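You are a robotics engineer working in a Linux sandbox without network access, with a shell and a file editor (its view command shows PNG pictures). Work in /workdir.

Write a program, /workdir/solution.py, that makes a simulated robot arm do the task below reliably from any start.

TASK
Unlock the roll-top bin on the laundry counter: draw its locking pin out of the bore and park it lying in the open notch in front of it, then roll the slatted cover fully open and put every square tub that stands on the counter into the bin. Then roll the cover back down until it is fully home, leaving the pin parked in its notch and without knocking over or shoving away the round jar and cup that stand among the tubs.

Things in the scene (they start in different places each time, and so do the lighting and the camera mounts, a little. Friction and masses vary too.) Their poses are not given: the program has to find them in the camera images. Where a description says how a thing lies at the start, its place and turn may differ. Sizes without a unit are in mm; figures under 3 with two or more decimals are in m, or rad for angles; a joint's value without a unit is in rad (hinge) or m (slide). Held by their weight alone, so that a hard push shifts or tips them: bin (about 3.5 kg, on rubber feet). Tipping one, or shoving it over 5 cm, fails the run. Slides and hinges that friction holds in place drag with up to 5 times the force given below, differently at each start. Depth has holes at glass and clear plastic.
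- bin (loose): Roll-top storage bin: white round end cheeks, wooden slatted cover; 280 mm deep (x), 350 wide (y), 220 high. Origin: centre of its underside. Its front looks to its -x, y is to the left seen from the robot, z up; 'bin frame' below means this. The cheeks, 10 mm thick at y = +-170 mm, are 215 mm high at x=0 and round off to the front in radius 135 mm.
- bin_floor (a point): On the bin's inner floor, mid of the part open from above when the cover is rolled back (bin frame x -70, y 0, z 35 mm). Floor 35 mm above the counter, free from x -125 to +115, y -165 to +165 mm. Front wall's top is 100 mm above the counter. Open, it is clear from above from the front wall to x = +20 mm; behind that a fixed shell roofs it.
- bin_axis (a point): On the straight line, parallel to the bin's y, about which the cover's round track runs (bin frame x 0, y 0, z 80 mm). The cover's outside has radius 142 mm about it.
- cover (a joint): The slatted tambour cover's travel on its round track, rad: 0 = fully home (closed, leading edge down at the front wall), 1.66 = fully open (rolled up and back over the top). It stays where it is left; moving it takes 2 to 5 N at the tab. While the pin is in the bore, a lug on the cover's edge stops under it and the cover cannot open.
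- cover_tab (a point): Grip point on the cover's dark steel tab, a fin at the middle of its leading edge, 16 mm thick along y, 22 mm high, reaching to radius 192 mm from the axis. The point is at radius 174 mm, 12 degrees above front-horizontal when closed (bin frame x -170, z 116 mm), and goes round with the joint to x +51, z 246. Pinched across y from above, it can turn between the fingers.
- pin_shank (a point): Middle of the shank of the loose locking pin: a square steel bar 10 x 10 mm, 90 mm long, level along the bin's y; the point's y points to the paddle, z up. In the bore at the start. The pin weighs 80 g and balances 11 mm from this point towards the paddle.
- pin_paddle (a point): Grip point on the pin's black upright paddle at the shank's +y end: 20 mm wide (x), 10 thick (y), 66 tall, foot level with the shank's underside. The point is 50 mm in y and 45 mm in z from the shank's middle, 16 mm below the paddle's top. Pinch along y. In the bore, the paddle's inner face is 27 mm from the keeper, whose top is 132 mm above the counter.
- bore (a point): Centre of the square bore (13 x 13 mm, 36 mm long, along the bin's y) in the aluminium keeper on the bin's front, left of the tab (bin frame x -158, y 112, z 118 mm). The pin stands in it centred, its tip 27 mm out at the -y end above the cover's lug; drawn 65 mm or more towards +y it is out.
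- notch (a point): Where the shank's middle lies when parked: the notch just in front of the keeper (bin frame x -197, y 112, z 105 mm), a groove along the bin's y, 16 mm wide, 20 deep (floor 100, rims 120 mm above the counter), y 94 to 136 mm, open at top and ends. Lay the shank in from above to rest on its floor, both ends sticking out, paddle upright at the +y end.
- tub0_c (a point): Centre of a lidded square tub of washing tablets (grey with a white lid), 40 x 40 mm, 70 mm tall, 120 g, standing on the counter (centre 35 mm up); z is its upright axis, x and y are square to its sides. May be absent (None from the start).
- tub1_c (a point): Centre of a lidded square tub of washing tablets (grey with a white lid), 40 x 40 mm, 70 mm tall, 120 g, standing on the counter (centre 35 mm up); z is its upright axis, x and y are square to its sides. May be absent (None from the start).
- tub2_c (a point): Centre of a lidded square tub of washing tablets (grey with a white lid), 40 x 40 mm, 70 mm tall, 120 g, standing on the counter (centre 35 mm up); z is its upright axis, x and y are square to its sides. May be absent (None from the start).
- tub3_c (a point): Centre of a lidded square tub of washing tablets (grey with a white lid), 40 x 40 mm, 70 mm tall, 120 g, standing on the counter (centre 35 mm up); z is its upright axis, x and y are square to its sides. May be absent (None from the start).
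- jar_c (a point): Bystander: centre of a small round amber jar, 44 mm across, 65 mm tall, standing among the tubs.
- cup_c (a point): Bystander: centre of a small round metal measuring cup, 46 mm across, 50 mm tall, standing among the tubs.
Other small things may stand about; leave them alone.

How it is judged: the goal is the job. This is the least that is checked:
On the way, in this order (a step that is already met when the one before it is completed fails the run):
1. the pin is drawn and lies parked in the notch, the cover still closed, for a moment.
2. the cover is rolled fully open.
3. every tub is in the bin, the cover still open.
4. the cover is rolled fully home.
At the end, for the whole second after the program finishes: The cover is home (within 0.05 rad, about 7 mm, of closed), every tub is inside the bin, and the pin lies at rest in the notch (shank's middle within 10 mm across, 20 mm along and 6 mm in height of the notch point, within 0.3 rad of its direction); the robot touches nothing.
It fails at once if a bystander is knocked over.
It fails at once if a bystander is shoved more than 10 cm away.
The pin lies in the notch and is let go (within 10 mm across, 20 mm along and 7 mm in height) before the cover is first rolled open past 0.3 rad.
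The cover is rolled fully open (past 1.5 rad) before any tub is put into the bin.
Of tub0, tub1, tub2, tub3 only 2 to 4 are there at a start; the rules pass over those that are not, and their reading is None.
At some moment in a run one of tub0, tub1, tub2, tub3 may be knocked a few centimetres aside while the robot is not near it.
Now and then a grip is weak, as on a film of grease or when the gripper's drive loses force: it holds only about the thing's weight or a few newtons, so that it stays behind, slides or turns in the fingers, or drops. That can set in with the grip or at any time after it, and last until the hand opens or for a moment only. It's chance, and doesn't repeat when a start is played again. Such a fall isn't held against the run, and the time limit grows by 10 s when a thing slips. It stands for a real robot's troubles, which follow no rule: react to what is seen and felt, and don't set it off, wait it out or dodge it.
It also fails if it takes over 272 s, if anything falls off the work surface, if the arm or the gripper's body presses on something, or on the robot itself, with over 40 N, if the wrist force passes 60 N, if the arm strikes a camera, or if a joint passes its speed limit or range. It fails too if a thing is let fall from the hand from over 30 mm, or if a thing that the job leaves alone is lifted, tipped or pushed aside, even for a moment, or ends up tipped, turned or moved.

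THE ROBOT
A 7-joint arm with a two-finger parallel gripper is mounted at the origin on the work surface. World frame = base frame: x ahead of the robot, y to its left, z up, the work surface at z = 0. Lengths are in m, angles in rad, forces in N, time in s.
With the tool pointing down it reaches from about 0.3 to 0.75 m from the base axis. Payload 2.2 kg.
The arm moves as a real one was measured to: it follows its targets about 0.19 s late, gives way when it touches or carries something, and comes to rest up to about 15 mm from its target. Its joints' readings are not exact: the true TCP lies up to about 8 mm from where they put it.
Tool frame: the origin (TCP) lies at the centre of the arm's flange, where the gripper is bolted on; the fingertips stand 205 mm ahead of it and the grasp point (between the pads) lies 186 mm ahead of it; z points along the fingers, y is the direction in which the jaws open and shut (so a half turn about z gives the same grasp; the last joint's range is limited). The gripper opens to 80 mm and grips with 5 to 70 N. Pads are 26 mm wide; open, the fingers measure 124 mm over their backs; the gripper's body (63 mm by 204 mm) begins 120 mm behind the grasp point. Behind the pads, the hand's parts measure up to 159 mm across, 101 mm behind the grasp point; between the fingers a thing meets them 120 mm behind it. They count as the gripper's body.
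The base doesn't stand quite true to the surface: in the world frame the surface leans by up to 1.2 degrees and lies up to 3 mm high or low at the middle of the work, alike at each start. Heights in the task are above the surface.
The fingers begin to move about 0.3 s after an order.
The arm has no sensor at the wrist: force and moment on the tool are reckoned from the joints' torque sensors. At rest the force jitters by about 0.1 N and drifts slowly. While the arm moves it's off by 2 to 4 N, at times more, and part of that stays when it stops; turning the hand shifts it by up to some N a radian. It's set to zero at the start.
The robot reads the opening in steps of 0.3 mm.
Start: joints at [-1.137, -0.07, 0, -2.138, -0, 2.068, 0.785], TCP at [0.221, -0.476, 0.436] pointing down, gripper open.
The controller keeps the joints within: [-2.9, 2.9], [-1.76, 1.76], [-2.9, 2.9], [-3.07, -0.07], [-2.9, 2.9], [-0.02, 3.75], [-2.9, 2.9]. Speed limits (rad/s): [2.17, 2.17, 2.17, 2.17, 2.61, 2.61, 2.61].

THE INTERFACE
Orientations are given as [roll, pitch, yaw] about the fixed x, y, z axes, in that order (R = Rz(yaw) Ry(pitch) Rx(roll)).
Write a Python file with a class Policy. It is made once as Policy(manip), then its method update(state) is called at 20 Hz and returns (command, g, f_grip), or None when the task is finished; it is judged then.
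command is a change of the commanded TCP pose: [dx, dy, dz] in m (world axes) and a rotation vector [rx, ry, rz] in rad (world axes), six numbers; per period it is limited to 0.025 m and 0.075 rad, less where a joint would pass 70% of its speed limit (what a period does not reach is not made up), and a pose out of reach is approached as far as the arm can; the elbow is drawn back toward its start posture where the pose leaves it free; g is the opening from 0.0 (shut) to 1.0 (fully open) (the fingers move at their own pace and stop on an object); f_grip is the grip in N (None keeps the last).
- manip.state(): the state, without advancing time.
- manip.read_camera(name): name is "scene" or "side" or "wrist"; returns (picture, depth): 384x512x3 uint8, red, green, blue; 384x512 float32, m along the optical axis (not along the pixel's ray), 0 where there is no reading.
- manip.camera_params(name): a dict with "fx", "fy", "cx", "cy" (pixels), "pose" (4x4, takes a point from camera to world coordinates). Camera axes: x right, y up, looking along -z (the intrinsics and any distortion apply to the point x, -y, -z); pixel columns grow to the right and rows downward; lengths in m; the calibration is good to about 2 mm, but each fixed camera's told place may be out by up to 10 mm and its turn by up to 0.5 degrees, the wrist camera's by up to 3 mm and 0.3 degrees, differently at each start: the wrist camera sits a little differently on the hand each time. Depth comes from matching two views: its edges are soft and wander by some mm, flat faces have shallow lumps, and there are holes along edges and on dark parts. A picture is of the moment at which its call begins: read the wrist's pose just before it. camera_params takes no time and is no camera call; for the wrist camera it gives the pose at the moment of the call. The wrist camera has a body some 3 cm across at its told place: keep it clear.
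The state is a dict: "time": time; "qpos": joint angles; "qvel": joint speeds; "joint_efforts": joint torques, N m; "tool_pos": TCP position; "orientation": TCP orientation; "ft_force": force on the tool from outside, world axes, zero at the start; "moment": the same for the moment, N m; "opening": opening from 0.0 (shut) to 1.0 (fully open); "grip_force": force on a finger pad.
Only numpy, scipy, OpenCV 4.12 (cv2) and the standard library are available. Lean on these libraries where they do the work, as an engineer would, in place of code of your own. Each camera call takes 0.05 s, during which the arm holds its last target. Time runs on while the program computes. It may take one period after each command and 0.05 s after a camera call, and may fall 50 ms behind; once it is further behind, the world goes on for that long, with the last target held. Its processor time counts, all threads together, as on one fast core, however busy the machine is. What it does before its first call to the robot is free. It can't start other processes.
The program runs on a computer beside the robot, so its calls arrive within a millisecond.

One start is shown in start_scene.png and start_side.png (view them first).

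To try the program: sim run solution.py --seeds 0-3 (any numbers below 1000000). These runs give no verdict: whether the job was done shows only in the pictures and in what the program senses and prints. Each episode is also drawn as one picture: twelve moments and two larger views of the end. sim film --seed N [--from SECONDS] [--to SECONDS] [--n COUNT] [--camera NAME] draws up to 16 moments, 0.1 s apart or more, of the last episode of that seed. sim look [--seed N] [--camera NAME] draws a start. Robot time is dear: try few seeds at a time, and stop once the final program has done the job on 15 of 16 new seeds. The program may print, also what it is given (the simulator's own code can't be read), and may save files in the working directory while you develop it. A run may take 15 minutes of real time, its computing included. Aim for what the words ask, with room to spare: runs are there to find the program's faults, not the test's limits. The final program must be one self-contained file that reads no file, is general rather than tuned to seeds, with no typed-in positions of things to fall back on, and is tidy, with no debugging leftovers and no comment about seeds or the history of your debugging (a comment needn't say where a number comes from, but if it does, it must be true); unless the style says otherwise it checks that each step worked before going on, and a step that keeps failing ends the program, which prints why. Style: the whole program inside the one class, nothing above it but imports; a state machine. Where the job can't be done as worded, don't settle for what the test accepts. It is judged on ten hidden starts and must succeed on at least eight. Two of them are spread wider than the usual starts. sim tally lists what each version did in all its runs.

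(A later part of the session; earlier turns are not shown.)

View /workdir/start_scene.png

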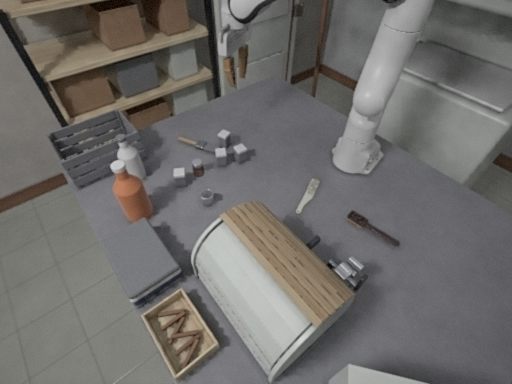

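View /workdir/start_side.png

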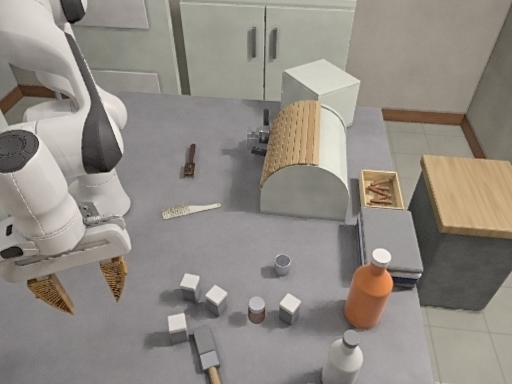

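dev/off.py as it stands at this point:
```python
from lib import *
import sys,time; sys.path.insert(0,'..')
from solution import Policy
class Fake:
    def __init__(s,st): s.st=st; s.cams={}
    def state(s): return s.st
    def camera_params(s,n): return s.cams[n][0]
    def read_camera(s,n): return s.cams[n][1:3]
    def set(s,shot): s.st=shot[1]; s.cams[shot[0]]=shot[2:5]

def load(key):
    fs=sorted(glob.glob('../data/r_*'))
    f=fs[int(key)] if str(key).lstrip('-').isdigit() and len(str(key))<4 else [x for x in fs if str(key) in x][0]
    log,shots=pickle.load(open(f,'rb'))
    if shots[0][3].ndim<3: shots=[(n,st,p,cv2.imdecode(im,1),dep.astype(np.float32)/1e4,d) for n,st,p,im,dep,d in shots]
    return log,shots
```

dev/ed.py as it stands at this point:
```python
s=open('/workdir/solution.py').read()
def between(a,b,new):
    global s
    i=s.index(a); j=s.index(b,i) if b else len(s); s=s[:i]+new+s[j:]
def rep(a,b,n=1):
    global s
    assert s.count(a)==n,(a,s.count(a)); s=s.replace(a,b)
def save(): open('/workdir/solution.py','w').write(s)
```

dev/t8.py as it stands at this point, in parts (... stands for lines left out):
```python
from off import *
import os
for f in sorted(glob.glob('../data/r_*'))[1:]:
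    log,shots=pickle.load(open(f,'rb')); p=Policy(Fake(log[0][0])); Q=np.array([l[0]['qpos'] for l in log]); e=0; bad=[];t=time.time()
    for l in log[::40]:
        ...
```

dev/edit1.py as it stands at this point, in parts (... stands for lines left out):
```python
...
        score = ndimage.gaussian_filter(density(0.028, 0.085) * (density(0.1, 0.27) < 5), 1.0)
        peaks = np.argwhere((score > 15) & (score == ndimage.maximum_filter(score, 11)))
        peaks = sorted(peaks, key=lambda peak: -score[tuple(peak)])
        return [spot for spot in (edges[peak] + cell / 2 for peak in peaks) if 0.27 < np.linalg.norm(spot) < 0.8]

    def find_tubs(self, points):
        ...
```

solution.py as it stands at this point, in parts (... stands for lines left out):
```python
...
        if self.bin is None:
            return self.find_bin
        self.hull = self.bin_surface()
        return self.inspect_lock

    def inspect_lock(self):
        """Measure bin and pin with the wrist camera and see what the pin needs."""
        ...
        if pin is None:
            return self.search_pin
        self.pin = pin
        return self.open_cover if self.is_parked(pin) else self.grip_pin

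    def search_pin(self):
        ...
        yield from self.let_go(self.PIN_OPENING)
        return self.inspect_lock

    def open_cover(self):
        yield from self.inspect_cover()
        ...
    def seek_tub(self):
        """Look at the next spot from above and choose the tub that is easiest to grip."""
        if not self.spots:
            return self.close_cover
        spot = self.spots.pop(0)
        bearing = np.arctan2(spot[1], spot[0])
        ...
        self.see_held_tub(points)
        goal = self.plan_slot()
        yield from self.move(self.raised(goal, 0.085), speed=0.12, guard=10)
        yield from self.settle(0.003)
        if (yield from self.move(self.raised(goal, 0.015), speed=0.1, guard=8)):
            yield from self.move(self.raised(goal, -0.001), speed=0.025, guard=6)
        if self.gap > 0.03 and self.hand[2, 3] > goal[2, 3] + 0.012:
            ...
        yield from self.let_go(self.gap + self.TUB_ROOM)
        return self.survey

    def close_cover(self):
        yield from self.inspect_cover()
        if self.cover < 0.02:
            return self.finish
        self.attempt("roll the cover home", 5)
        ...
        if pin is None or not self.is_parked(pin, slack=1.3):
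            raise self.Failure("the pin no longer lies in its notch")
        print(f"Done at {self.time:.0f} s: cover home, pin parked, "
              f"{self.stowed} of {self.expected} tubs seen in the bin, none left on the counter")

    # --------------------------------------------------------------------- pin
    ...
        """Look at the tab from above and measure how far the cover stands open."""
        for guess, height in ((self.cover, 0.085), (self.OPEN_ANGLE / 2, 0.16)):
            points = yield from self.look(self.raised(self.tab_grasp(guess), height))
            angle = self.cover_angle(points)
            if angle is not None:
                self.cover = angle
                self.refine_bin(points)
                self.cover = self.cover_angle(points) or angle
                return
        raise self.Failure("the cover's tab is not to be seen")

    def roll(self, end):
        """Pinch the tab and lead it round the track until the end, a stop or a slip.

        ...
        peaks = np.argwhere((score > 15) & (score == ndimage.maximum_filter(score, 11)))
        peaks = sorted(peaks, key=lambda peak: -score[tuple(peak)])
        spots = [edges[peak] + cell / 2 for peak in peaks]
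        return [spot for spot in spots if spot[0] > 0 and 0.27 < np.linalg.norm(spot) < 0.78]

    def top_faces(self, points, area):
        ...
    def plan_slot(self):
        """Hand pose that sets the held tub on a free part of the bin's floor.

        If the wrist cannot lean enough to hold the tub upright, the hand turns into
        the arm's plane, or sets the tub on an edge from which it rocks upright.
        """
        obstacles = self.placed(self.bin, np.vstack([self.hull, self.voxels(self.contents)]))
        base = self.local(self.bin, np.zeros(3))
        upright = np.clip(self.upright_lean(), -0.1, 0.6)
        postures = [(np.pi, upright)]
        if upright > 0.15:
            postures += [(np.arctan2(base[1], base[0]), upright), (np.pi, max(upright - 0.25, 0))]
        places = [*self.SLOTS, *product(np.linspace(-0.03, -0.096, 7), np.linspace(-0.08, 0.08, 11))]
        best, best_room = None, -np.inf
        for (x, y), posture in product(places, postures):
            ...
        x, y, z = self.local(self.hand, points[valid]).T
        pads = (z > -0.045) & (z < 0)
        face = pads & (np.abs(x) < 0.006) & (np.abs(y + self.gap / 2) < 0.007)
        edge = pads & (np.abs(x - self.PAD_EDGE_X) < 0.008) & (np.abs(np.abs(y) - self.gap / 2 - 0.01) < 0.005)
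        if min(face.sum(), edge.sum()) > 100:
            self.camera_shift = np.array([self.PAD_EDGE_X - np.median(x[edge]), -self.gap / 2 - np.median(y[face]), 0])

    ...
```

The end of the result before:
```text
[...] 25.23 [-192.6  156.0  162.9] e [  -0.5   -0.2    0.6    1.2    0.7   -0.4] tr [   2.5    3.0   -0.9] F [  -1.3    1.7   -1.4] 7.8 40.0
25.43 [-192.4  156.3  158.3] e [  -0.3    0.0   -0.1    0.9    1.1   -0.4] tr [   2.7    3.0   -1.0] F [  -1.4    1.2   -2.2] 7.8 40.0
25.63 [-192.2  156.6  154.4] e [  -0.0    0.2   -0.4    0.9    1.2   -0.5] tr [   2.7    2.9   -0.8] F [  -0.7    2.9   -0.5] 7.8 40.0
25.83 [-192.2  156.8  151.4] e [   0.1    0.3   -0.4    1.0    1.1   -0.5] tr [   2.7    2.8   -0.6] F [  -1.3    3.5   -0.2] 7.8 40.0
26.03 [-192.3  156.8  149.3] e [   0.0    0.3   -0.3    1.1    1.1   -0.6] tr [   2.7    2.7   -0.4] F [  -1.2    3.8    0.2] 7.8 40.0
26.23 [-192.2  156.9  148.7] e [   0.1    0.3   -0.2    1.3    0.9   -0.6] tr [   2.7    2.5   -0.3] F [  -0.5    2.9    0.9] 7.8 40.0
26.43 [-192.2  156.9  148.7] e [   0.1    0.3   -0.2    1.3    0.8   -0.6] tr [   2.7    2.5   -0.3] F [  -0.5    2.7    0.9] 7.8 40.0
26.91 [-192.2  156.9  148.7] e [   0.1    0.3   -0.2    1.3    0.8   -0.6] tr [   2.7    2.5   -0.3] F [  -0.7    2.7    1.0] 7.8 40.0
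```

```bash
cd /workdir/dev; cat > t10.py <<'E'
from off import *
for f in sorted(glob.glob('../data/r_*')):
    log,shots=pickle.load(open(f,'rb')); p=Policy(Fake(log[0][0]))
    Bs=[s[5]['bin'] for s in shots if s[5]['state'] in('open_cover','survey')]
    if not Bs: continue
    out={}
    for st,tg,trim,n,op in log:
        if n in('open_cover','close_cover') and st['grip_force']>15:
            p.sense(st); x,y,z=p.local(Bs[0],p.hand[:3,3]); a=np.arctan2(z-.08,-x); F=st['ft_force']@Bs[0][:3,:3]
            if .4<a<1.75: out.setdefault(n,[]).append(F[0]*np.sin(a)+F[2]*np.cos(a))
    if len(out)==2: print(f[-10:],'drag %.1f'%((np.median(out['close_cover'])-np.median(out['open_cover']))/2),'bin moved',(p.difference(shots[-1][5]['bin'],[s[5]['bin'] for s in shots if s[5]['state']=='inspect_lock'][-1])*1e3).round())
E
python3 t10.py; cd ..; sed -n 1,330p solution.py
```

```text
188668.pkl drag 9.8 bin moved [ 3. -1.  1.  3.  1. -6.]
191697.pkl drag 9.7 bin moved [ 2. -2. -0.  1.  1.  0.]
191700.pkl drag 9.8 bin moved [ 3.  0.  0.  3. -0. -2.]
_23077.pkl drag 9.6 bin moved [ 2. -1.  1.  1.  2.  0.]
_38909.pkl drag 8.6 bin moved [ 1. -1. -1.  1.  2. -4.]
_42253.pkl drag 9.3 bin moved [ 2. -1.  0.  1.  2. -0.]
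5_9983.pkl drag 9.1 bin moved [ 2.  0. -1.  3.  4.  3.]
_16720.pkl drag 9.3 bin moved [ 3. -2.  0. -1.  2. -3.]
3_1721.pkl drag 9.3 bin moved [ 2. -4. -1. -4.  3. -2.]
from collections import Counter, deque
from itertools import product

import cv2
import numpy as np
from scipy import ndimage
from scipy.cluster.vq import kmeans2
from scipy.optimize import least_squares
from scipy.spatial.transform import Rotation


class Policy:
    """Unlocks the roll-top bin, parks the pin, stows the tubs and shuts the cover.

    A state machine: each state is a generator method that yields one command per
    period and returns the next state (None when the job is done). Poses are 4x4
    matrices. The "hand" frame is the tool frame moved to the grasp point. Shapes
    are lists of boxes, each a (centre, half size) pair.
    """

    class Failure(Exception):
        """A step kept failing; the message says why."""

    # Arm and gripper
    DT = 0.05
    LAG_PERIODS = 4
    GRASP_OFFSET = 0.186
    TIP = 0.019
    STROKE = 0.080
    TRIM_GAIN = 2.5
    TRAVEL_Z = 0.31
    TRAVEL_REACH = 0.67
    TRIM_LIMIT = np.array([0.04, 0.04, 0.04, 0.12, 0.12, 0.12])
    PAD_EDGE_X = 0.0115
    LINKS = ((0, 0.333, 0), (0, 0, -1), (0, 0.316, 1), (0.0825, 0, 1),      # modified DH: a, d, quarter turns
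             (-0.0825, 0.384, -1), (0, 0, 1), (0.088, 0.107, 1))
    EASY_JOINTS = ((-2.7, -1.5, -2.92, -1.7, 0.6, -2.72),                   # ranges, without the third joint
                   (2.7, 1.5, -0.6, 1.7, 3.4, 2.72))
    HAND_BOXES = np.array([
        [(0, 0, -0.153), (0.032, 0.102, 0.033)],            # body
        [(0, 0, -0.111), (0.020, 0.080, 0.010)],            # finger carriages
        [(0.058, 0.020, -0.170), (0.028, 0.030, 0.022)],    # camera
        [(0, 0, -0.280), (0.060, 0.060, 0.094)]])           # wrist
    WIDE_GATES = (0.014, 0.006, 0.003)      # for fits after a change of posture

    # Bin, in the bin frame
    AXIS_Z = 0.080
    COVER_RADIUS = 0.142
    SHELL_RADIUS = 0.126
    CHEEK_RADIUS = 0.135
    FLOOR_Z = 0.035
    OPEN_ANGLE = 1.66
    TAB_ANGLE = np.radians(12)
    TAB_RADIUS = 0.174
    BORE = np.array([-0.158, 0.112, 0.118])
    NOTCH = np.array([-0.197, 0.112, 0.105])
    BIN_BOXES = np.array([
        [(-0.130, 0, 0.050), (0.005, 0.170, 0.050)],        # front wall
        [(-0.005, 0, 0.0175), (0.125, 0.170, 0.0175)],      # floor
        [(-0.156, 0.112, 0.091), (0.021, 0.018, 0.041)],    # keeper
        [(-0.183, 0.115, 0.085), (0.006, 0.021, 0.035)],    # notch, rear rim
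        [(-0.211, 0.115, 0.085), (0.006, 0.021, 0.035)],    # notch, front rim
        [(-0.197, 0.115, 0.075), (0.020, 0.021, 0.025)]])   # notch, floor
    LUG = np.array([[(-0.156, 0.074, 0.105), (0.016, 0.008, 0.006)]])
    TAB = np.array([[(-0.165, 0, 0), (0.027, 0.008, 0.011)]])

    # Pin, in the frame of its shank's middle, and tub, in the frame of its centre
    PIN = np.array([[(0, 0, 0), (0.005, 0.045, 0.005)],
                    [(0, 0.050, 0.028), (0.010, 0.005, 0.033)]])
    PADDLE = np.array([0, 0.050, 0.045])
    PIN_OPENING = 0.036
    STANDING_TUB = np.array([[(0, 0, 0), (0.020, 0.020, 0.035)]])
    LYING_TUB = np.array([[(0, 0, 0), (0.035, 0.020, 0.020)]])
    TUB_ROOM = 0.020            # how much wider than a tub the fingers open
    SLOTS = ((-0.034, 0.048), (-0.034, -0.048), (-0.092, 0.048), (-0.092, -0.048))

    def __init__(self, manip):
        self.manip = manip
        self.tries = Counter()
        self.state = self.find_bin()
        self.opening, self.grip = 1.0, 30.0
        self.sense(manip.state())
        self.target = self.hand.copy()
        self.sent = self.hand.copy()
        self.trail = deque([self.target] * self.LAG_PERIODS, self.LAG_PERIODS)
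        self.trim = np.zeros(6)
        self.camera_shift = np.zeros(3)

        self.bin = None             # pose of the bin
        self.cover = 0.0            # angle of the cover
        self.hull = None            # points on the bin's surface, bin frame
        self.contents = None        # points on things in and at the bin, bin frame
        self.clutter = None         # points on other things in the hand's way
        self.pin = None             # pose of the pin
        self.tub = None             # pose of the tub being fetched
        self.tub_shape = None
        self.held = None            # pose of the held thing, hand frame
        self.spots = []             # places still to be searched for tubs
        self.empty_spots = []       # places where a search found no tub
        self.drop_spots = []        # places where a tub left the fingers
        self.stowed = 0             # tubs seen in the bin
        self.expected = 0           # tubs known to exist

    def update(self, state):
        self.sense(state)
        while self.state is not None:
            try:
                return next(self.state), self.opening, self.grip
            except StopIteration as finished:
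                self.state = finished.value and finished.value()
            except self.Failure as failure:
                print(f"Stopped at {self.time:.0f} s: {failure}")
                self.state = None
        return None

    def attempt(self, step, limit):
        self.tries[step] += 1
        if self.tries[step] > limit:
            raise self.Failure(f"could not {step} in {limit} tries")

    # ------------------------------------------------------------------ states

    def find_bin(self):
        """Rough pose of the bin from the fixed cameras."""
        self.attempt("find the bin", 3)
        yield from self.wait(self.DT)
        self.calibrate_camera()
        self.bin = self.rough_bin_pose(self.fixed_cloud())
        if self.bin is None:
            return self.find_bin
        self.hull = self.bin_surface()
        return self.inspect_lock

    def inspect_lock(self):
        """Measure bin and pin with the wrist camera and see what the pin needs."""
        points = yield from self.look(self.bin @ self.down((-0.135, 0.05, 0.265)))
        if not self.register_bin(points):
            self.attempt("measure the bin's keeper", 3)
            return self.inspect_lock
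        self.clutter = self.loose_points(points)
        pin = self.pin_at_keeper(points)
        if pin is None:
            return self.search_pin
        self.pin = pin
        return self.open_cover if self.is_parked(pin) else self.grip_pin

    def search_pin(self):
        """Look for a pin that has fallen: under where it last was, then around the keeper."""
        places = [(-0.15, 0.20, 0.25), (-0.03, 0.25, 0.30), (-0.24, 0.08, 0.25)]
        if self.pin is not None:
            places.insert(0, (*self.local(self.bin, self.pin[:3, 3])[:2] + (0.02, 0), 0.25))
        for place in places:
            points = yield from self.look(self.bin @ self.down(place))
            self.refine_bin(points, self.WIDE_GATES)
            points = self.loose_points(points)
            self.clutter = np.vstack([self.clutter[self.local(self.bin, self.clutter)[:, 1] < 0.1], points])
            pin = self.stray_pin(points)
            if pin is not None:
                self.pin = pin
                return self.grip_pin
        raise self.Failure("the pin is nowhere to be seen")

    def grip_pin(self):
        self.attempt("park the pin", 7)
        grasp = self.plan_pin_grasp()
        offset = self.local(self.bin, self.pin[:3, 3]) - self.BORE
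        in_bore = np.all(np.abs(offset) < (0.006, 0.066, 0.006))
        if not in_bore:
            grasp = yield from self.recheck_pin_grasp(grasp)
        if not (yield from self.pinch(grasp, self.PIN_OPENING, least=0.005, force=40)):
            yield from self.let_go(self.PIN_OPENING)
            return self.inspect_lock
        self.held = np.linalg.inv(self.hand) @ self.pin
        return self.draw_pin if in_bore else self.lift_pin

    def draw_pin(self):
        """Slide the pin along the bore until its tip is well clear of the keeper."""
        self.see_held_pin()
        offset = self.local(self.bin, self.pin[:3, 3]) - self.BORE
        goal = self.pose(self.bin[:3, :3] @ (0, 0.080 - offset[1], 0)) @ self.target
        along = np.outer(self.bin[:3, 1], self.bin[:3, 1])
        drawn = yield from self.move(goal, speed=0.05, guard=20, free=along)
        yield from self.wait(0.2)
        if not (self.see_held_pin() and drawn and self.local(self.bin, self.pin[:3, 3])[1] > self.BORE[1] + 0.066):
            yield from self.let_go(self.PIN_OPENING)
            return self.inspect_lock
        yield from self.move(self.raised(self.target, 0.032), speed=0.1, guard=12)
        return self.align_pin

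    def lift_pin(self):
        """Bring a pin that was picked up elsewhere above the notch, if it hangs upright."""
        yield from self.move(self.raised(self.target, 0.05), speed=0.1)
        if not self.see_held_pin():
            return self.inspect_lock
        if not self.can_park():
            return self.stand_pin_up
        yield from self.travel(self.notch_pose(0.06))
        self.refine_bin(self.wrist_cloud(), self.WIDE_GATES)
        return self.align_pin

    def stand_pin_up(self):
        """Set a pin that hangs crooked down on a free part of the counter, to grip it anew."""
        goal = self.plan_pin_set_down()
        yield from self.travel(self.raised(goal, 0.04))
        if self.gap > 0.005:
            yield from self.move(self.raised(goal, -0.004), speed=0.03, guard=5)
            self.halt()
        self.pin = self.hand @ self.held
        yield from self.let_go(self.PIN_OPENING + 0.02)
        return self.search_pin

    def align_pin(self):
        """Line the pin up over the notch by sight.

        The last corrections are made while creeping down, because joints that keep
        moving one way follow their targets, while those that stop or reverse stick.
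        """
        self.attempt("line the pin up with the notch", 6)
        for height, speed in ((0.048, 0.1), (0.032, 0.015), (0.023, 0.01)):
            if not self.see_held_pin():
                return self.inspect_lock
            if not self.can_park():
                return self.stand_pin_up
            yield from self.move(self.notch_pose(height), speed, guard=8, linger=2)
            if height > 0.04:
                yield from self.settle(0.004)
        return self.seat_pin

    def seat_pin(self):
        """Lower the pin to the notch's floor, and let go only if it is seen to be there."""
        if not self.see_held_pin():
            return self.inspect_lock
        yield from self.move(self.notch_pose(0.0), speed=0.015, guard=6)
        yield from self.wait(0.2)
        if self.see_held_pin() and not self.is_parked(self.pin):
            yield from self.move(self.raised(self.target, 0.03), speed=0.05)
            return self.align_pin
        yield from self.let_go(self.PIN_OPENING)
        return self.inspect_lock

    def open_cover(self):
        yield from self.inspect_cover()
        if self.cover > self.OPEN_ANGLE - 0.06:
            self.hull = self.bin_surface()
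            return self.survey
        self.attempt("roll the cover open", 5)
        yield from self.roll(self.OPEN_ANGLE + 0.02)
        return self.open_cover

    def survey(self):
        """See what is in the bin, and where on the counter there may be tubs."""
        points = yield from self.look(self.bin @ self.down((-0.03, -0.02, self.TRAVEL_Z)))
        self.refine_bin(points, self.WIDE_GATES)
        self.contents = self.local(self.bin, self.loose_points(points, margin=0.008))
        inside = self.contents[self.over_bin(self.contents, -0.010)]
        self.stowed = len(self.find_tubs(inside - (0, 0, self.FLOOR_Z)))
        cloud = self.fixed_cloud()
        cloud = cloud[~self.over_bin(self.local(self.bin, cloud), 0.015) & (cloud[:, 2] < 0.27)]
        self.clutter = cloud[cloud[:, 2] > 0.1]
        self.spots = self.tub_sized_spots(cloud)
        self.spots.sort(key=lambda spot: any(np.linalg.norm(spot - old) < 0.025 for old in self.empty_spots))
        if self.stowed < self.expected:
            self.spots += self.drop_spots
        return self.seek_tub

    def seek_tub(self):
        """Look at the next spot from above and choose the tub that is easiest to grip."""
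        if not self.spots:
            return self.close_cover
        spot = self.spots.pop(0)
        bearing = np.arctan2(spot[1], spot[0])
        radius = np.clip(np.linalg.norm(spot) + 0.03, 0.42, self.TRAVEL_REACH)
        view = self.down((radius * np.cos(bearing), radius * np.sin(bearing), self.TRAVEL_Z), bearing + np.pi)
        tubs = self.tubs_on_counter((yield from self.look(view)))

        def in_view(place):
            x, y, _ = self.local(self.hand, np.r_[place, 0])
            return -0.01 < x < 0.13 and -0.19 < y < 0.23

        self.empty_spots += [place for place in [spot, *filter(in_view, self.spots)]
                             if all(np.linalg.norm(place - tub[:2, 3]) > 0.03 for tub, _ in tubs)]
        if not tubs:
            self.spots = [place for place in self.spots if not in_view(place)]
            return self.seek_tub
        self.expected = max(self.expected, self.stowed + len(tubs))
        self.tub, self.tub_shape = max(tubs, key=lambda tub: self.plan_tub_grasp(*tub)[0])
        return self.grip_tub

    def grip_tub(self):
        """Hover over the tub, measure it again from close by, and pinch it."""
        self.attempt("put the tubs into the bin", 12)
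        hover = self.raised(self.plan_tub_grasp(self.tub, self.tub_shape)[1], 0.11)
        tubs = self.tubs_on_counter((yield from self.look(hover)))
        tubs = [tub for tub in tubs if np.linalg.norm(tub[0][:3, 3] - self.tub[:3, 3]) < 0.03]
        if not tubs:
            self.spots.insert(0, self.tub[:2, 3])
            return self.seek_tub
        self.tub, self.tub_shape = tubs[0]
        room, grasp, self.tub, opening = self.plan_tub_grasp(self.tub, self.tub_shape)
        if room < -0.004:
            raise self.Failure("a tub stands where the hand cannot get at it")
        if not (yield from self.pinch(grasp, opening, least=0.033, force=30)):
            yield from self.let_go(opening)
            return self.grip_tub
        self.held = np.linalg.inv(self.hand) @ self.tub
        return self.lift_tub

    def lift_tub(self):
        """Lift the tub, and put it back for a new grip if it has slid in the fingers."""
        start, gripped = self.target, self.held
        yield from self.move(self.raised(start, 0.09), speed=0.15)
        if self.gap < 0.03:
            return self.grip_tub
        self.see_held_tub(self.wrist_cloud())
        slid = (self.hand[:3, :3] @ (gripped[:3, 3] - self.held[:3, 3]))[2]
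        if slid < 0.008:
            return self.carry_tub
        yield from self.move(self.raised(start, slid), speed=0.08, guard=6)
        yield from self.let_go(self.gap + self.TUB_ROOM)
        return self.grip_tub

    def carry_tub(self):
        """Take the tub above a free place in the bin, noting where it is if it falls."""
        for step in self.travel(self.raised(self.plan_slot(), 0.11)):
            yield step
            if self.gap < 0.03:
                self.drop_spots.append(self.hand[:2, 3])
                yield from self.brake()
                return self.survey
        return self.place_tub
```

```bash
cd /workdir/dev; python3 - <<'E'
from ed import *
between("    # Arm and gripper","    # Bin, in the bin frame",'''    # Motion
    DT = 0.05
    LAG_PERIODS = 4             # how late the arm follows its targets
    TRIM_GAIN = 2.5
    TRIM_LIMIT = np.array([0.04, 0.04, 0.04, 0.12, 0.12, 0.12])
    TRAVEL_Z = 0.31             # height of the grasp point on long moves
    TRAVEL_REACH = 0.67         # its greatest distance from the base axis at that height

    # Arm: modified DH parameters (a, d, twist in quarter turns), and the ranges
    # that planned poses keep to, for all joints but the third
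    LINKS = ((0, 0.333, 0), (0, 0, -1), (0, 0.316, 1), (0.0825, 0, 1),
             (-0.0825, 0.384, -1), (0, 0, 1), (0.088, 0.107, 1))
    EASY_JOINTS = ((-2.7, -1.5, -2.92, -1.7, 0.6, -2.72), (2.7, 1.5, -0.6, 1.7, 3.4, 2.72))

    # Gripper, in the hand frame
    GRASP_OFFSET = 0.186
    TIP = 0.019
    STROKE = 0.080
    FINGER_SIDE_X = 0.0115      # the fingers' side that faces the wrist camera
    HAND_BOXES = np.array([
        [(0, 0, -0.153), (0.032, 0.102, 0.033)],            # body
        [(0, 0, -0.111), (0.020, 0.080, 0.010)],            # finger carriages
        [(0.058, 0.020, -0.170), (0.028, 0.030, 0.022)],    # camera
        [(0, 0, -0.280), (0.060, 0.060, 0.094)]])           # wrist

''')
rep("self.PAD_EDGE_X","self.FINGER_SIDE_X",2)
rep("    def __init__(self, manip):","""    # Successive limits on how far a point may lie from the bin's model to count in a
    # fit, for use after a change of posture
    WIDE_GATES = (0.014, 0.006, 0.003)

    def __init__(self, manip):""")
rep("    BORE = np","    LOCK_VIEW = (-0.135, 0.05, 0.265)       # from here the wrist camera sees tab, keeper and pin\n    BORE = np")
rep("self.down((-0.135, 0.05, 0.265))","self.down(self.LOCK_VIEW)",2)
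rep("self.state = finished.value and finished.value()","self.state = finished.value() if finished.value else None")
rep("""            points = self.loose_points(points)
            self.clutter = np.vstack([self.clutter[self.local(self.bin, self.clutter)[:, 1] < 0.1], points])
            pin = self.stray_pin(points)
""","""            self.clutter = self.loose_points(points)
            pin = self.stray_pin(self.clutter)
""")
rep("""    def grip_pin(self):
""",'''    def grip_pin(self):
        """Pinch the paddle, wherever the pin is."""
''')
between("    def draw_pin","    def lift_pin",'''    def draw_pin(self):
        """Slide the pin along the bore until its tip is seen well clear of the keeper."""
        if not self.see_held_pin():
            return self.inspect_lock
        drawn = self.local(self.bin, self.pin[:3, 3])[1] - self.BORE[1]
        if drawn > 0.072:
            self.tries["draw the pin"] = 0
            yield from self.move(self.raised(self.target, 0.034), speed=0.1, guard=12)
            return self.align_pin
        self.attempt("draw the pin", 4)
        axis = self.bin[:3, 1]
        goal = self.pose((0.080 - drawn) * axis) @ self.target
        yield from self.move(goal, speed=0.05, guard=20, free=np.outer(axis, axis))
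        yield from self.wait(0.2)
        return self.draw_pin

''')
rep("((0.048, 0.1), (0.032, 0.015), (0.023, 0.01))","((0.050, 0.1), (0.037, 0.015), (0.029, 0.01), (0.023, 0.01))")
rep("""                yield from self.settle(0.004)
""","""                yield from self.settle(0.003)
""")
rep("""    def open_cover(self):
""",'''    def open_cover(self):
        """Roll the cover back until it is seen to be fully open."""
''')
rep("""    def close_cover(self):
""",'''    def close_cover(self):
        """Roll the cover down until it is seen to be home."""
''')
rep("        self.drop_spots = []        # places where a tub left the fingers\n","        self.known_spots = []       # places where a tub has been seen or has left the fingers\n")
rep("self.drop_spots","self.known_spots",2)
rep("""        self.expected = max(self.expected, self.stowed + len(tubs))
""","""        self.known_spots += [tub[:2, 3] for tub, _ in tubs]
        self.expected = max(self.expected, self.stowed + len(tubs))
""")
rep("none left on the counter","none seen on the counter")
rep("0.27 < np.linalg.norm(spot) < 0.78","0.27 < np.linalg.norm(spot) < 0.8")
rep("""        postures = [(np.pi, upright)]
        if upright > 0.15:
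            postures += [(np.arctan2(base[1], base[0]), upright), (np.pi, max(upright - 0.25, 0))]
""","""        postures = [(np.pi, upright), (np.arctan2(base[1], base[0]), upright)]
        if upright > 0.15:
            postures.append((np.pi, max(upright - 0.25, 0)))
""")
rep("""        If the wrist cannot lean enough to hold the tub upright, the hand turns into
        the arm's plane, or sets the tub on an edge from which it rocks upright.""","""        Where the hand cannot stand square to the bin with the tub upright, it turns into
        the arm's plane, or sets the tub on an edge from which it rocks upright.""")
between("            angle = self.cover_angle(points)\n","        raise self.Failure(\"the cover's tab","""            angle = self.cover_angle(points)
            if angle is not None:
                self.cover = angle
                self.refine_bin(points)
                angle = self.cover_angle(points)
            if angle is not None:
                self.cover = angle
                return
""")
save()
E
cd ..; sed -n '335,$p' solution.py; python3 -m pyflakes solution.py 2>&1 | head; awk 'length>120' solution.py
```

```text
        """Take the tub above a free place in the bin, noting where it is if it falls."""
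        for step in self.travel(self.raised(self.plan_slot(), 0.11)):
            yield step
            if self.gap < 0.03:
                self.known_spots.append(self.hand[:2, 3])
                yield from self.brake()
                return self.survey
        return self.place_tub

    def place_tub(self):
        """Lower the tub to the bin's floor, and let go only if it has got there."""
        points = self.wrist_cloud()
        if self.gap < 0.03:
            return self.survey
        self.refine_bin(points, self.WIDE_GATES)
        self.see_held_tub(points)
        goal = self.plan_slot()
        yield from self.move(self.raised(goal, 0.085), speed=0.12, guard=10)
        yield from self.settle(0.003)
        if (yield from self.move(self.raised(goal, 0.015), speed=0.1, guard=8)):
            yield from self.move(self.raised(goal, -0.001), speed=0.025, guard=6)
        if self.gap > 0.03 and self.hand[2, 3] > goal[2, 3] + 0.012:
            self.see_held_tub(self.wrist_cloud())
            corners = self.placed(np.linalg.inv(self.bin) @ self.hand @ self.held, self.corners(self.tub_shape))
            if corners[:, 2].min() > self.FLOOR_Z + 0.012:
                self.attempt("set a tub down in the bin", 4)
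                self.contents = np.vstack([self.contents, corners])
                yield from self.move(self.raised(goal, 0.11), speed=0.12)
                return self.place_tub
        yield from self.let_go(self.gap + self.TUB_ROOM)
        return self.survey

    def close_cover(self):
        """Roll the cover down until it is seen to be home."""
        yield from self.inspect_cover()
        if self.cover < 0.02:
            return self.finish
        self.attempt("roll the cover home", 5)
        yield from self.roll(-0.03)
        return self.close_cover

    def finish(self):
        """Check that the pin is still parked; the hand stays clear of everything."""
        points = yield from self.look(self.bin @ self.down(self.LOCK_VIEW))
        self.refine_bin(points)
        pin = self.pin_at_keeper(points)
        if pin is None or not self.is_parked(pin, slack=1.3):
            raise self.Failure("the pin no longer lies in its notch")
        print(f"Done at {self.time:.0f} s: cover home, pin parked, "
              f"{self.stowed} of {self.expected} tubs seen in the bin, none seen on the counter")

    # --------------------------------------------------------------------- pin

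    def plan_pin_grasp(self):
        """The free pinch of the paddle that comes closest to the pin's own upright."""
        obstacles = self.obstacles(self.pin, self.PIN)
        options = []
        for yaw, lean in product((np.pi, 0), np.linspace(-1.6, 1.6, 17)):
            grasp = self.pin @ self.down(self.PADDLE, yaw, lean)
            tips = self.placed(np.linalg.inv(self.bin) @ grasp, np.array([(x, 0, self.TIP) for x in (-0.013, 0.013)]))
            grasp = self.raised(grasp, max(0, 0.003 - tips[:, 2].min()))
            if grasp[2, 2] < -np.cos(0.85) and self.reachable(grasp):
                room = min(self.clearance(grasp, self.PIN_OPENING, obstacles), 0.008)
                options.append((room - 0.004 * abs(lean) + 0.0002 * yaw, room, grasp))
        _, room, grasp = max(options, key=lambda option: option[0], default=(0, -1, None))
        if room < -0.004:
            raise self.Failure("the pin lies where the hand cannot get at its paddle")
        return grasp

    def recheck_pin_grasp(self, grasp):
        """Measure the pin again with the hand turned as for the grasp, since the joints'
        readings err differently in each posture, and return the corrected grasp."""
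        in_bin, in_pin = np.linalg.inv(self.bin) @ self.pin, np.linalg.inv(self.pin) @ grasp
        points = yield from self.look(self.raised(grasp, 0.075))
        self.refine_bin(points, self.WIDE_GATES)
        self.pin = self.bin @ in_bin
        points = self.loose_points(points)
        guesses = [self.pose((x, y, 0)) @ self.pin for x, y in product(np.linspace(-0.008, 0.008, 5), repeat=2)]
        pin = self.best_pin(points[self.pin_distance(self.local(self.pin, points)) < 0.015], guesses)
        if pin is not None:
            self.pin = pin
        return self.pin @ in_pin

    def can_park(self):
        return abs(self.upright_lean()) < 0.45 and self.reachable(self.notch_pose(0.0))

    def notch_pose(self, height):
        """Hand pose that holds the pin `height` above its seat; the jaws keep it square to y."""
        lean = self.upright_lean()
        goal = self.bin @ self.down((0, 0, 0), np.pi if self.held[1, 1] > 0 else 0, lean * (abs(lean) > 0.1))
        seat = self.placed(self.bin, self.NOTCH + (0, -0.002, height))
        goal[:3, 3] = seat - goal[:3, :3] @ self.held[:3, 3]
        return goal

    def plan_pin_set_down(self):
        """Hand pose that rests the held pin on the counter, near enough to upright to
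        fall upright, or else flat and turned so that the next grip can manage that."""
        lean = self.upright_lean()
        lean = np.clip(lean, -0.9, 0.9) if abs(lean) < 1.25 else 0.0
        obstacles = self.obstacles(self.pin, self.PIN, reach=0.45)
        options = []
        for x, y, yaw in product((-0.28, -0.22, -0.16), (0.21, 0.27, 0.33), np.arange(0, 6.2, np.pi / 6)):
            place = self.placed(self.bin, np.array([x, y, 0]))
            goal = self.down(place, yaw, lean)
            lowest = self.placed(np.linalg.inv(self.bin) @ goal @ self.held, self.corners(self.PIN))[:, 2].min()
            goal = self.raised(goal, -lowest)
            next_grip = self.down(goal[:3, 3], yaw, 0.0 if lean else -0.8 * np.sign(self.upright_lean()))
            room = min(self.clearance(goal, self.STROKE, obstacles, self.PIN),
                       self.clearance(next_grip, self.STROKE, obstacles))
            swing = abs(self.coordinates(goal)[3] - self.coordinates(self.hand)[3])
            score = min(room, 0.03) - 0.05 * abs(np.linalg.norm(place[:2]) - 0.53) - 0.001 * swing
            options.append((score, room, goal, next_grip))
        for _, room, goal, next_grip in sorted(options, key=lambda option: -option[0]):
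            if room > 0.008 and self.reachable(goal) and self.reachable(next_grip):
                return goal
        raise self.Failure("no free place to stand the pin up")

    def pin_distance(self, points):
        return self.box_distance(points, self.PIN)

    def best_pin(self, points, guesses, share=0.5):
        """The pin's pose fitted from the most promising guesses; None unless it
        explains the given share of the points."""
        points = self.thinned(points, 500)

        def support(pose, gate=0.002):
            return np.sum(np.abs(self.pin_distance(self.local(pose, points))) < gate)

        guesses = sorted(guesses, key=lambda pose: -support(pose, 0.004))[:3]
        best = max((self.fit(points, self.pin_distance, guess, (0.012, 0.004)) for guess in guesses), key=support)
        return best if support(best) > max(60, share * len(points)) else None

    def pin_at_keeper(self, points):
        """The pin, if it stands in the bore or lies in the notch."""
        points = self.loose_points(points)
        seen = self.local(self.bin, points)
        points = points[np.all(np.abs(seen - (-0.185, 0.14, 0.14)) < (0.045, 0.1, 0.045), axis=1)]
        return self.best_pin(points, [self.bin @ self.pose(place + (0, shift, 0))
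                                      for place in (self.BORE, self.NOTCH)
                                      for shift in np.arange(-0.02, 0.065, 0.005)])

    def stray_pin(self, points):
        """The pin in any pose: try each straight run of each lone cluster as its shank."""
        for cluster in self.clusters(points, 0.006):
            if len(cluster) < 200 or not 0.08 < np.linalg.norm(np.ptp(cluster, axis=0)) < 0.16:
                continue
            guesses, rest = [], self.thinned(cluster, 300)
            while len(rest) > 30 and len(guesses) < 1500:
                axis, middle, on_line = self.straight_run(rest)
                rest = rest[~on_line]
                for way, turn, shift in product((-1, 1), np.arange(0, 6.2, np.pi / 8), np.arange(-0.025, 0.026, 0.005)):
                    rotation = Rotation.align_vectors([way * axis], [(0, 1, 0)])[0] * Rotation.from_euler("y", turn)
                    guesses.append(self.pose(middle + shift * axis - (0, 0, 0.004), rotation))
            pin = self.best_pin(cluster, guesses, share=0.8)
            if pin is not None:
                return pin
        return None

    def see_held_pin(self):
        """Measure the bin and how the pin sits in the hand; False if it has dropped out."""
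        points = self.wrist_cloud()
        if self.gap < 0.005:
            return False
        self.refine_bin(points[self.pin_distance(self.local(self.hand @ self.held, points)) > 0.003])
        points = self.loose_points(points)
        seen = self.local(self.hand, points)
        points = points[np.all(np.abs(seen - (0, 0, 0.03)) < (0.07, 0.1, 0.055), axis=1)]
        guesses = [self.hand @ self.pose((0, 0, slide), Rotation.from_euler("y", turn)) @ self.held
                   for slide, turn in product(np.arange(-0.006, 0.031, 0.006), np.linspace(-1.2, 1.2, 17))]
        pin = self.best_pin(points, guesses)
        if pin is not None:
            self.held = np.linalg.inv(self.hand) @ pin
        self.pin = self.hand @ self.held
        return True

    def is_parked(self, pin, slack=1.0):
        offset = self.difference(np.linalg.inv(self.bin) @ pin, self.pose(self.NOTCH))
        return np.all(np.abs(offset) / slack < (0.006, 0.012, 0.004, 0.12, 0.3, 0.15))

    # ------------------------------------------------------------------- cover

    def tab_grasp(self, angle, push=0.0):
        """Hand pose at the tab for a cover angle, moved by `push` along the track's tangent."""
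        turn = Rotation.from_euler("y", angle + self.TAB_ANGLE)
        point = turn.apply((-self.TAB_RADIUS, 0, push)) + (0, 0, self.AXIS_Z)
        lean = np.clip(2 * (np.linalg.norm(self.bin[:2, 3]) - 0.58), 0, 0.3)   # spares reach at a far bin
        return self.bin @ self.down(point, lean=lean)

    def cover_angle(self, points):
        """The cover's angle at which the tab's surface lies closest to the points."""
        seen = self.local(self.bin, points)
        radius = np.hypot(seen[:, 0], seen[:, 2] - self.AXIS_Z)
        seen = self.thinned(seen[(np.abs(seen[:, 1]) < 0.014) & (radius > 0.152) & (radius < 0.2)
                                 & (seen[:, 2] > self.AXIS_Z)], 300)
        if len(seen) < 60:
            return None
        angles = np.arange(-0.05, self.OPEN_ANGLE + 0.08, 0.005)
        misfit = [np.minimum(np.abs(self.box_distance(self.on_cover(seen, angle + self.TAB_ANGLE), self.TAB)),
                             0.004).mean() for angle in angles]
        return angles[np.argmin(misfit)]

    def inspect_cover(self):
        """Look at the tab from above and measure how far the cover stands open."""
        for guess, height in ((self.cover, 0.085), (self.OPEN_ANGLE / 2, 0.16)):
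            points = yield from self.look(self.raised(self.tab_grasp(guess), height))
            angle = self.cover_angle(points)
            if angle is not None:
                self.cover = angle
                self.refine_bin(points)
                angle = self.cover_angle(points)
            if angle is not None:
                self.cover = angle
                return
        raise self.Failure("the cover's tab is not to be seen")

    def roll(self, end):
        """Pinch the tab and lead it round the track until the end, a stop or a slip.

        The arm is soft, so its target runs ahead along the tangent by `push`, which
        grows until it overcomes the drag.
        """
        start, way = self.cover, np.sign(end - self.cover)
        if (yield from self.pinch(self.tab_grasp(start), 0.045, least=0.011, force=25)):
            rest, push, progress, last_push = self.force, 0.0, start, 0.0
            plan = start + (end - start) * np.r_[self.ramp(1.0 + abs(end - start) / 0.4), np.ones(100)]
            for period, angle in enumerate(plan):
                x, _, z = self.local(self.bin, self.hand[:3, 3])
                self.cover = np.arctan2(z - self.AXIS_Z, -x) - self.TAB_ANGLE
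                behind = way * (plan[max(0, period - self.LAG_PERIODS)] - self.cover) * self.TAB_RADIUS
                push += self.TRIM_GAIN * self.DT * np.clip(behind, -0.012, 0.012)
                if way * (self.cover - progress) > 0.005:
                    progress, last_push = self.cover, push
                arrived = way * (end - self.cover) < 0.005
                stopped = way * (end - self.cover) < 0.08 and push - last_push > 0.006
                if arrived or stopped or self.gap < 0.010 or np.linalg.norm(self.force - rest) > 28:
                    break
                yield self.command(self.tab_grasp(angle, way * push), free=np.zeros((3, 3)))
            self.halt()
        yield from self.let_go(0.045)

    # -------------------------------------------------------------------- tubs

    def tub_sized_spots(self, cloud):
        """Places within reach where the fixed cameras show something about as high as a tub."""
        cell = 0.006
        edges = np.arange(-0.9, 0.9, cell)

        def density(low, high):
            band = cloud[(cloud[:, 2] > low) & (cloud[:, 2] < high)]
            return cv2.blur(np.histogram2d(band[:, 0], band[:, 1], (edges, edges))[0], (5, 5)) * 25

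        score = ndimage.gaussian_filter(density(0.028, 0.085) * (density(0.1, 0.27) < 5), 1.0)
        peaks = np.argwhere((score > 15) & (score == ndimage.maximum_filter(score, 11)))
        peaks = sorted(peaks, key=lambda peak: -score[tuple(peak)])
        spots = [edges[peak] + cell / 2 for peak in peaks]
        return [spot for spot in spots if spot[0] > 0 and 0.27 < np.linalg.norm(spot) < 0.8]

    def top_faces(self, points, area):
        """Clusters of points, those of several faces that touch split up by their area."""
        for cluster in self.clusters(points, 0.003):
            count = round(len(self.voxels(cluster * (1, 1, 0), 0.002)) * 0.002 ** 2 / area)
            if 1 <= count <= 4:
                labels = kmeans2(cluster[:, :2], count, minit="++", rng=0)[1]
                yield from (cluster[labels == label] for label in np.unique(labels))

    def find_tubs(self, points):
        """(pose, shape) of each tub, told by the height, size and corners of its top face.

        The points are in a frame whose xy plane the tubs rest on.
        """
        tubs = []
        for shape in (self.STANDING_TUB, self.LYING_TUB):
            length, width, height = 2 * shape[0, 1]
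            for top in self.top_faces(points[np.abs(points[:, 2] - height) < 0.004], length * width):
                outline = cv2.convexHull(top[:, :2].astype(np.float32) * 1000)
< truncated lines 276-501 >
....0):
        """Hand pose with the fingers down; the camera is on the side `yaw` points
        to, and `lean` tips the hand over to that side."""
        return self.pose(position, Rotation.from_euler("ZYX", (yaw, lean, np.pi + roll)))

    def coordinates(self, hand):
        """Inverse of down(), with the yaw in the turn that the last joint can reach."""
        yaw, lean, roll = Rotation.from_matrix(hand[:3, :3] * (1, -1, -1)).as_euler("ZYX")
        middle = np.arctan2(hand[1, 3], hand[0, 3]) + np.pi / 4
        return np.r_[hand[:3, 3], middle + self.wrap(yaw - middle), lean, roll]

    @staticmethod
    def wrap(angle):
        return (angle + np.pi) % (2 * np.pi) - np.pi

    def raised(self, pose, height):
        return self.pose((0, 0, height)) @ pose

    @staticmethod
    def difference(a, b):
        """Shift and rotation vector, in world axes, that take pose b to pose a."""
        return np.r_[a[:3, 3] - b[:3, 3], Rotation.from_matrix(a[:3, :3] @ b[:3, :3].T).as_rotvec()]

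    def nudged(self, pose, change):
        """Inverse of difference()."""
        result = self.pose(pose[:3, 3] + change[:3])
        result[:3, :3] = Rotation.from_rotvec(change[3:]).as_matrix() @ pose[:3, :3]
        return result

    @staticmethod
    def local(frame, points):
        return (points - frame[:3, 3]) @ frame[:3, :3]

    @staticmethod
    def placed(frame, points):
        return points @ frame[:3, :3].T + frame[:3, 3]

    @staticmethod
    def box_distance(points, boxes):
        """Signed distance from each point to a shape."""
        excess = np.abs(points.T[None] - boxes[:, 0, :, None]) - boxes[:, 1, :, None]
        outside = np.sqrt((np.maximum(excess, 0) ** 2).sum(axis=1))
        return (outside + np.minimum(excess.max(axis=1), 0)).min(axis=0)

    def on_cover(self, points, angle):
        """Bin-frame points in a frame that has turned `angle` about the cover's axis."""
        return self.local(self.pose((0, 0, self.AXIS_Z), Rotation.from_euler("y", angle)), points)

    def bin_distance(self, points):
        """Signed distance from bin-frame points to the bin and the counter under it.

        Cover and shell are modelled thick, so that a fit cannot settle on their inner faces.
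        """
        x, y, z = points.T
        radius = np.hypot(x, np.maximum(z - self.AXIS_Z, 0))
        cheeks = np.maximum(radius - self.CHEEK_RADIUS, np.abs(np.abs(y) - 0.170) - 0.005)
        shell = np.max([np.abs(radius - self.SHELL_RADIUS + 0.015) - 0.015, 0.024 - x, np.abs(y) - 0.170], axis=0)
        turned = self.on_cover(points, self.cover)
        cover = np.max([np.abs(np.hypot(turned[:, 0], turned[:, 2]) - self.COVER_RADIUS + 0.025) - 0.025,
                        0.020 - turned[:, 2], turned[:, 0] - 0.020, np.abs(y) - 0.172], axis=0)
        lug = self.box_distance(turned + (0, 0, self.AXIS_Z), self.LUG)
        tab = self.box_distance(self.on_cover(points, self.cover + self.TAB_ANGLE), self.TAB)
        return np.min([z, cheeks, shell, cover, lug, tab, self.box_distance(points, self.BIN_BOXES)], axis=0)

    def bin_surface(self):
        """Bin-frame points spread over the bin's surface above its floor."""
        grid = np.mgrid[-0.225:0.15:0.007, -0.175:0.176:0.007, 0.055:0.28:0.007].reshape(3, -1).T
        distance = self.bin_distance(grid)
        return grid[(distance < 0.002) & (distance > -0.005)]

    @staticmethod
    def over_bin(points, margin):
        """Which bin-frame points lie within the bin's outline grown by a margin."""
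        return (np.abs(points[:, 0]) < 0.138 + margin) & (np.abs(points[:, 1]) < 0.175 + margin)

    @staticmethod
    def corners(boxes):
        return np.array([centre + half * signs for centre, half in boxes for signs in product((-1, 1), repeat=3)])

    def upright_lean(self):
        """The hand's lean at which the held thing is upright."""
        return np.arctan2(-self.held[0, 2], -self.held[2, 2])

    def hand_at(self, joints):
        """Forward kinematics."""
        pose = np.eye(4)
        for angle, (a, d, twist) in zip(np.subtract(joints, (0, 0, 0, 0, 0, 0, np.pi / 4)), self.LINKS):
            c, s, flat = np.cos(angle), np.sin(angle), 1 - abs(twist)
            pose = pose @ ((c, -s, 0, a), (s * flat, c * flat, -twist, -twist * d),
                           (s * twist, c * twist, flat, flat * d), (0, 0, 0, 1))
        return pose @ self.pose((0, 0, self.GRASP_OFFSET))

    def reachable(self, hand):
        """Whether the arm can take a pose with its elbow up, clear of the joints' limits,
        and without rolling the forearm while the wrist is nearly straight."""
        bearing = np.arctan2(hand[1, 3], hand[0, 3])
        guess = np.clip((bearing, 0.3, -2.0, 0, 2.3, bearing + np.pi / 4 - self.coordinates(hand)[3]),
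                        *self.EASY_JOINTS)
        solution = least_squares(lambda joints: (self.hand_at(np.insert(joints, 2, 0)) - hand)[:3].ravel(),
                                 guess, bounds=self.EASY_JOINTS, ftol=1e-3, gtol=1e-6, max_nfev=15)
        roll, bend = solution.x[3:5]
        return solution.cost < 1e-6 and (bend < 2.75 or abs(roll) < 0.35)

    def obstacles(self, pose, shape, reach=0.25):
        """Points of bin and clutter around a thing, without the thing itself."""
        clutter = self.clutter[self.box_distance(self.local(pose, self.clutter), shape) > 0.008]
        points = np.vstack([self.placed(self.bin, self.hull), self.voxels(clutter)])
        return points[np.linalg.norm(points[:, :2] - pose[:2, 3], axis=1) < reach]

    def clearance(self, hand, gap, obstacles, load=None):
        """Least distance to the obstacles as the hand, holding `load`, comes down to a pose."""
        points = np.vstack([self.local(self.raised(hand, height), obstacles) for height in (0, 0.04, 0.08)])
        points = points[np.all(np.abs(points - (0, 0, -0.13)) < (0.13, 0.15, 0.26), axis=1)]
        distances = [self.finger_distance(points[points[:, 2] > -0.12], gap),
                     self.box_distance(points, self.HAND_BOXES)]
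        if load is not None:
            distances.append(self.box_distance(self.local(self.held, points), load))
        return np.concatenate(distances).min(initial=0.05)

    def finger_distance(self, points, gap):
        """Signed distance from hand-frame points to the two tapered fingers."""
        x, y, z = np.abs(points[:, 0]), np.abs(points[:, 1]) - gap / 2, points[:, 2]
        thickness = np.clip(0.003 + 0.45 * (self.TIP - z), 0.003, 0.042)
        return np.max([x - 0.013, -y, y - thickness, z - self.TIP], axis=0)

    # -------------------------------------------------------------- perception

    def depth_points(self, name):
        """World point of each pixel, and the pixels whose depth is not smeared by an edge."""
        camera = self.manip.camera_params(name)
        depth = self.manip.read_camera(name)[1]
        row, column = np.indices(depth.shape)
        rays = np.dstack([(column - camera["cx"]) / camera["fx"], (camera["cy"] - row) / camera["fy"],
                          -np.ones(depth.shape)])
        window = np.ones((3, 3), np.uint8)
        spread = cv2.dilate(depth, window) - cv2.erode(np.where(depth > 0, depth, np.float32(9)), window)
        patches = ndimage.label((depth > 0) & (spread < 10 * depth / camera["fx"]))[0]
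        valid = (patches > 0) & (np.bincount(patches.ravel())[patches] > 12)
        return self.placed(np.array(camera["pose"]), rays * depth[..., None]), valid

    def fixed_cloud(self):
        """Points from both fixed cameras, with z as the height above the counter."""
        clouds = []
        for name in ("scene", "side"):
            points, valid = self.depth_points(name)
            points = points[valid]
            points = points[(np.hypot(points[:, 0], points[:, 1]) < 0.95) & (points[:, 2] > -0.04)]
            points[:, 2] = self.local(self.counter_frame(points), points)[:, 2]
            clouds.append(points)
        return np.vstack(clouds)

    def wrist_cloud(self):
        """Points from the wrist camera, without the fingers."""
        self.sense(self.manip.state())
        points, valid = self.depth_points("wrist")
        points = points[valid] + self.hand[:3, :3] @ self.camera_shift
        return points[self.finger_distance(self.local(self.hand, points), self.gap + 0.002) > 0.005]

    def calibrate_camera(self):
        """Find the wrist camera's offset on the hand from where it sees the open fingers."""
        points, valid = self.depth_points("wrist")
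        x, y, z = self.local(self.hand, points[valid]).T
        pads = (z > -0.045) & (z < 0)
        face = pads & (np.abs(x) < 0.006) & (np.abs(y + self.gap / 2) < 0.007)
        edge = pads & (np.abs(x - self.FINGER_SIDE_X) < 0.008) & (np.abs(np.abs(y) - self.gap / 2 - 0.01) < 0.005)
        if min(face.sum(), edge.sum()) > 100:
            self.camera_shift = np.array([self.FINGER_SIDE_X - np.median(x[edge]), -self.gap / 2 - np.median(y[face]), 0])

    def counter_frame(self, points):
        """Frame whose xy plane is the counter as these points show it."""
        points = self.thinned(points[np.abs(points[:, 2]) < 0.03], 4000)
        if len(points) < 200:
            return np.eye(4)
        design = np.c_[points[:, :2], np.ones(len(points))]
        plane = np.array([0, 0, np.median(points[:, 2])])
        for gate in (0.012, 0.006, 0.003):
            near = np.abs(design @ plane - points[:, 2]) < gate
            plane = np.linalg.lstsq(design[near], points[near, 2], rcond=None)[0]
        return self.pose((0, 0, plane[2]), Rotation.from_rotvec((plane[1], -plane[0], 0)))

    @staticmethod
    def thinned(points, count):
        return points[::len(points) // count + 1]

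    @staticmethod
    def voxels(points, cell=0.005):
        """One point from each occupied cell."""
        keys = np.floor(points / cell).astype(np.int64) @ (1 << 24, 1 << 12, 1)
        return points[np.unique(keys, return_index=True)[1]]

    @staticmethod
    def clusters(points, cell):
        """Groups of points that hang together as seen from above, the largest first."""
        if not len(points):
            return []
        index = ((points[:, :2] - points[:, :2].min(axis=0)) / cell).astype(int)
        grid = np.zeros(index.max(axis=0) + 1, bool)
        grid[tuple(index.T)] = True
        labels = ndimage.label(grid, np.ones((3, 3)))[0][tuple(index.T)]
        return [points[labels == label] for label, count in Counter(labels).most_common() if count > 30]

    @staticmethod
    def straight_run(points):
        """Direction, middle and members of the line that most points lie near."""
        best = np.zeros(len(points), bool)
        for a, b in np.random.default_rng(0).choice(points, (100, 2)):
            near = np.linalg.norm(np.cross(points - a, b - a), axis=1) < 0.007 * np.linalg.norm(b - a)
            best = max(best, near, key=np.sum)
        centre = points[best].mean(axis=0)
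        axis = np.linalg.svd(points[best] - centre, full_matrices=False)[2][0]
        along = (points[best] - centre) @ axis
        return axis, centre + axis * (along.min() + along.max()) / 2, best

    def fit(self, points, distance, guess, gates, stiffness=0.3):
        """Pose of a shape that lays its surface on the points near it.

        `stiffness` holds the pose to the guess in directions the points leave free.
        """
        weights = stiffness * np.array([1, 1, 1, 0.1, 0.1, 0.1])
        change = np.zeros(6)
        for gate in gates:
            near = points[np.abs(distance(self.local(self.nudged(guess, change), points))) < gate]

            def residuals(trial):
                return np.r_[distance(self.local(self.nudged(guess, trial), near)), weights * trial]

            change = least_squares(residuals, change, loss="soft_l1", f_scale=0.001,
                                   x_scale=(1, 1, 1, 10, 10, 10), ftol=1e-3, max_nfev=10).x
        return self.nudged(guess, change)

    def rough_bin_pose(self, points):
        """Fit the bin to the largest patch of the counter that is as high as its top."""
        cell = 0.006
        top = points[(points[:, 2] > 0.16) & (points[:, 2] < 0.235)]
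        index = tuple(((top[:, :2] + 1) / cell).astype(int).T)
        grid = np.zeros((round(2 / cell) + 1,) * 2, bool)
        grid[index] = True
        labels = ndimage.label(ndimage.binary_opening(ndimage.binary_closing(grid), iterations=2))[0][index]
        for label, _ in Counter(labels[labels > 0]).most_common(3):
            patch = top[labels == label]
            centre, size, degrees = cv2.minAreaRect(patch[:, :2].astype(np.float32))
            if abs(max(size) - 0.35) < 0.05 and abs(min(size) - 0.22) < 0.06:
                yaw = np.radians(degrees + (90 if size[0] > size[1] else 0))
                guess = self.pose((*centre, 0), Rotation.from_euler("z", self.wrap(2 * yaw) / 2))
                around = points[np.linalg.norm(points[:, :2] - centre, axis=1) < 0.3]
                return self.fit(self.thinned(around, 2500), self.bin_distance, guess, (0.03, 0.01))
        return None

    def refine_bin(self, points, gates=(0.007, 0.003)):
        """Fit the bin to a wrist view, with most weight on the keeper and the tab."""
        seen = self.local(self.bin, points)
        keeper = self.box_distance(seen, self.BIN_BOXES[2:]) < gates[0]
        tab = self.box_distance(self.on_cover(seen, self.cover + self.TAB_ANGLE), self.TAB) < gates[0]
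        others = ~keeper & ~tab & (np.abs(seen[:, :2]).max(axis=1) < 0.35)
        sample = np.vstack([self.thinned(points[part], count)
                            for part, count in ((keeper, 700), (tab, 200), (others, 1200))])
        self.bin = self.fit(sample, self.bin_distance, self.bin, gates, stiffness=1.0)

    def register_bin(self, points):
        """Fit the closed bin to a view of its keeper from a rough pose; True if it fits well."""
        self.refine_bin(points, (0.025, 0.010))
        seen = self.local(self.bin, points)
        front = points[np.all(np.abs(seen - (-0.16, 0.06, 0.13)) < (0.08, 0.1, 0.04), axis=1)]
        front = self.thinned(front, 800)

        def support(pose):
            return np.sum(np.abs(self.bin_distance(self.local(pose, front))) < 0.002)

        shifts = np.linspace(-0.012, 0.012, 9)
        self.bin = max((self.bin @ self.pose((x, y, 0)) for x, y in product(shifts, shifts)), key=support)
        self.refine_bin(points, (0.005, 0.003))
        return support(self.bin) > max(200, 0.7 * len(front))

    def loose_points(self, points, margin=0.003):
        """The points near the bin that belong neither to it nor to the counter."""
        seen = self.local(self.bin, points)
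        raised = (seen[:, 2] > 0.004) & (np.abs(seen[:, :2]).max(axis=1) < 0.5)
        return points[raised][self.bin_distance(seen[raised]) > margin]
            self.camera_shift = np.array([self.FINGER_SIDE_X - np.median(x[edge]), -self.gap / 2 - np.median(y[face]), 0])
```

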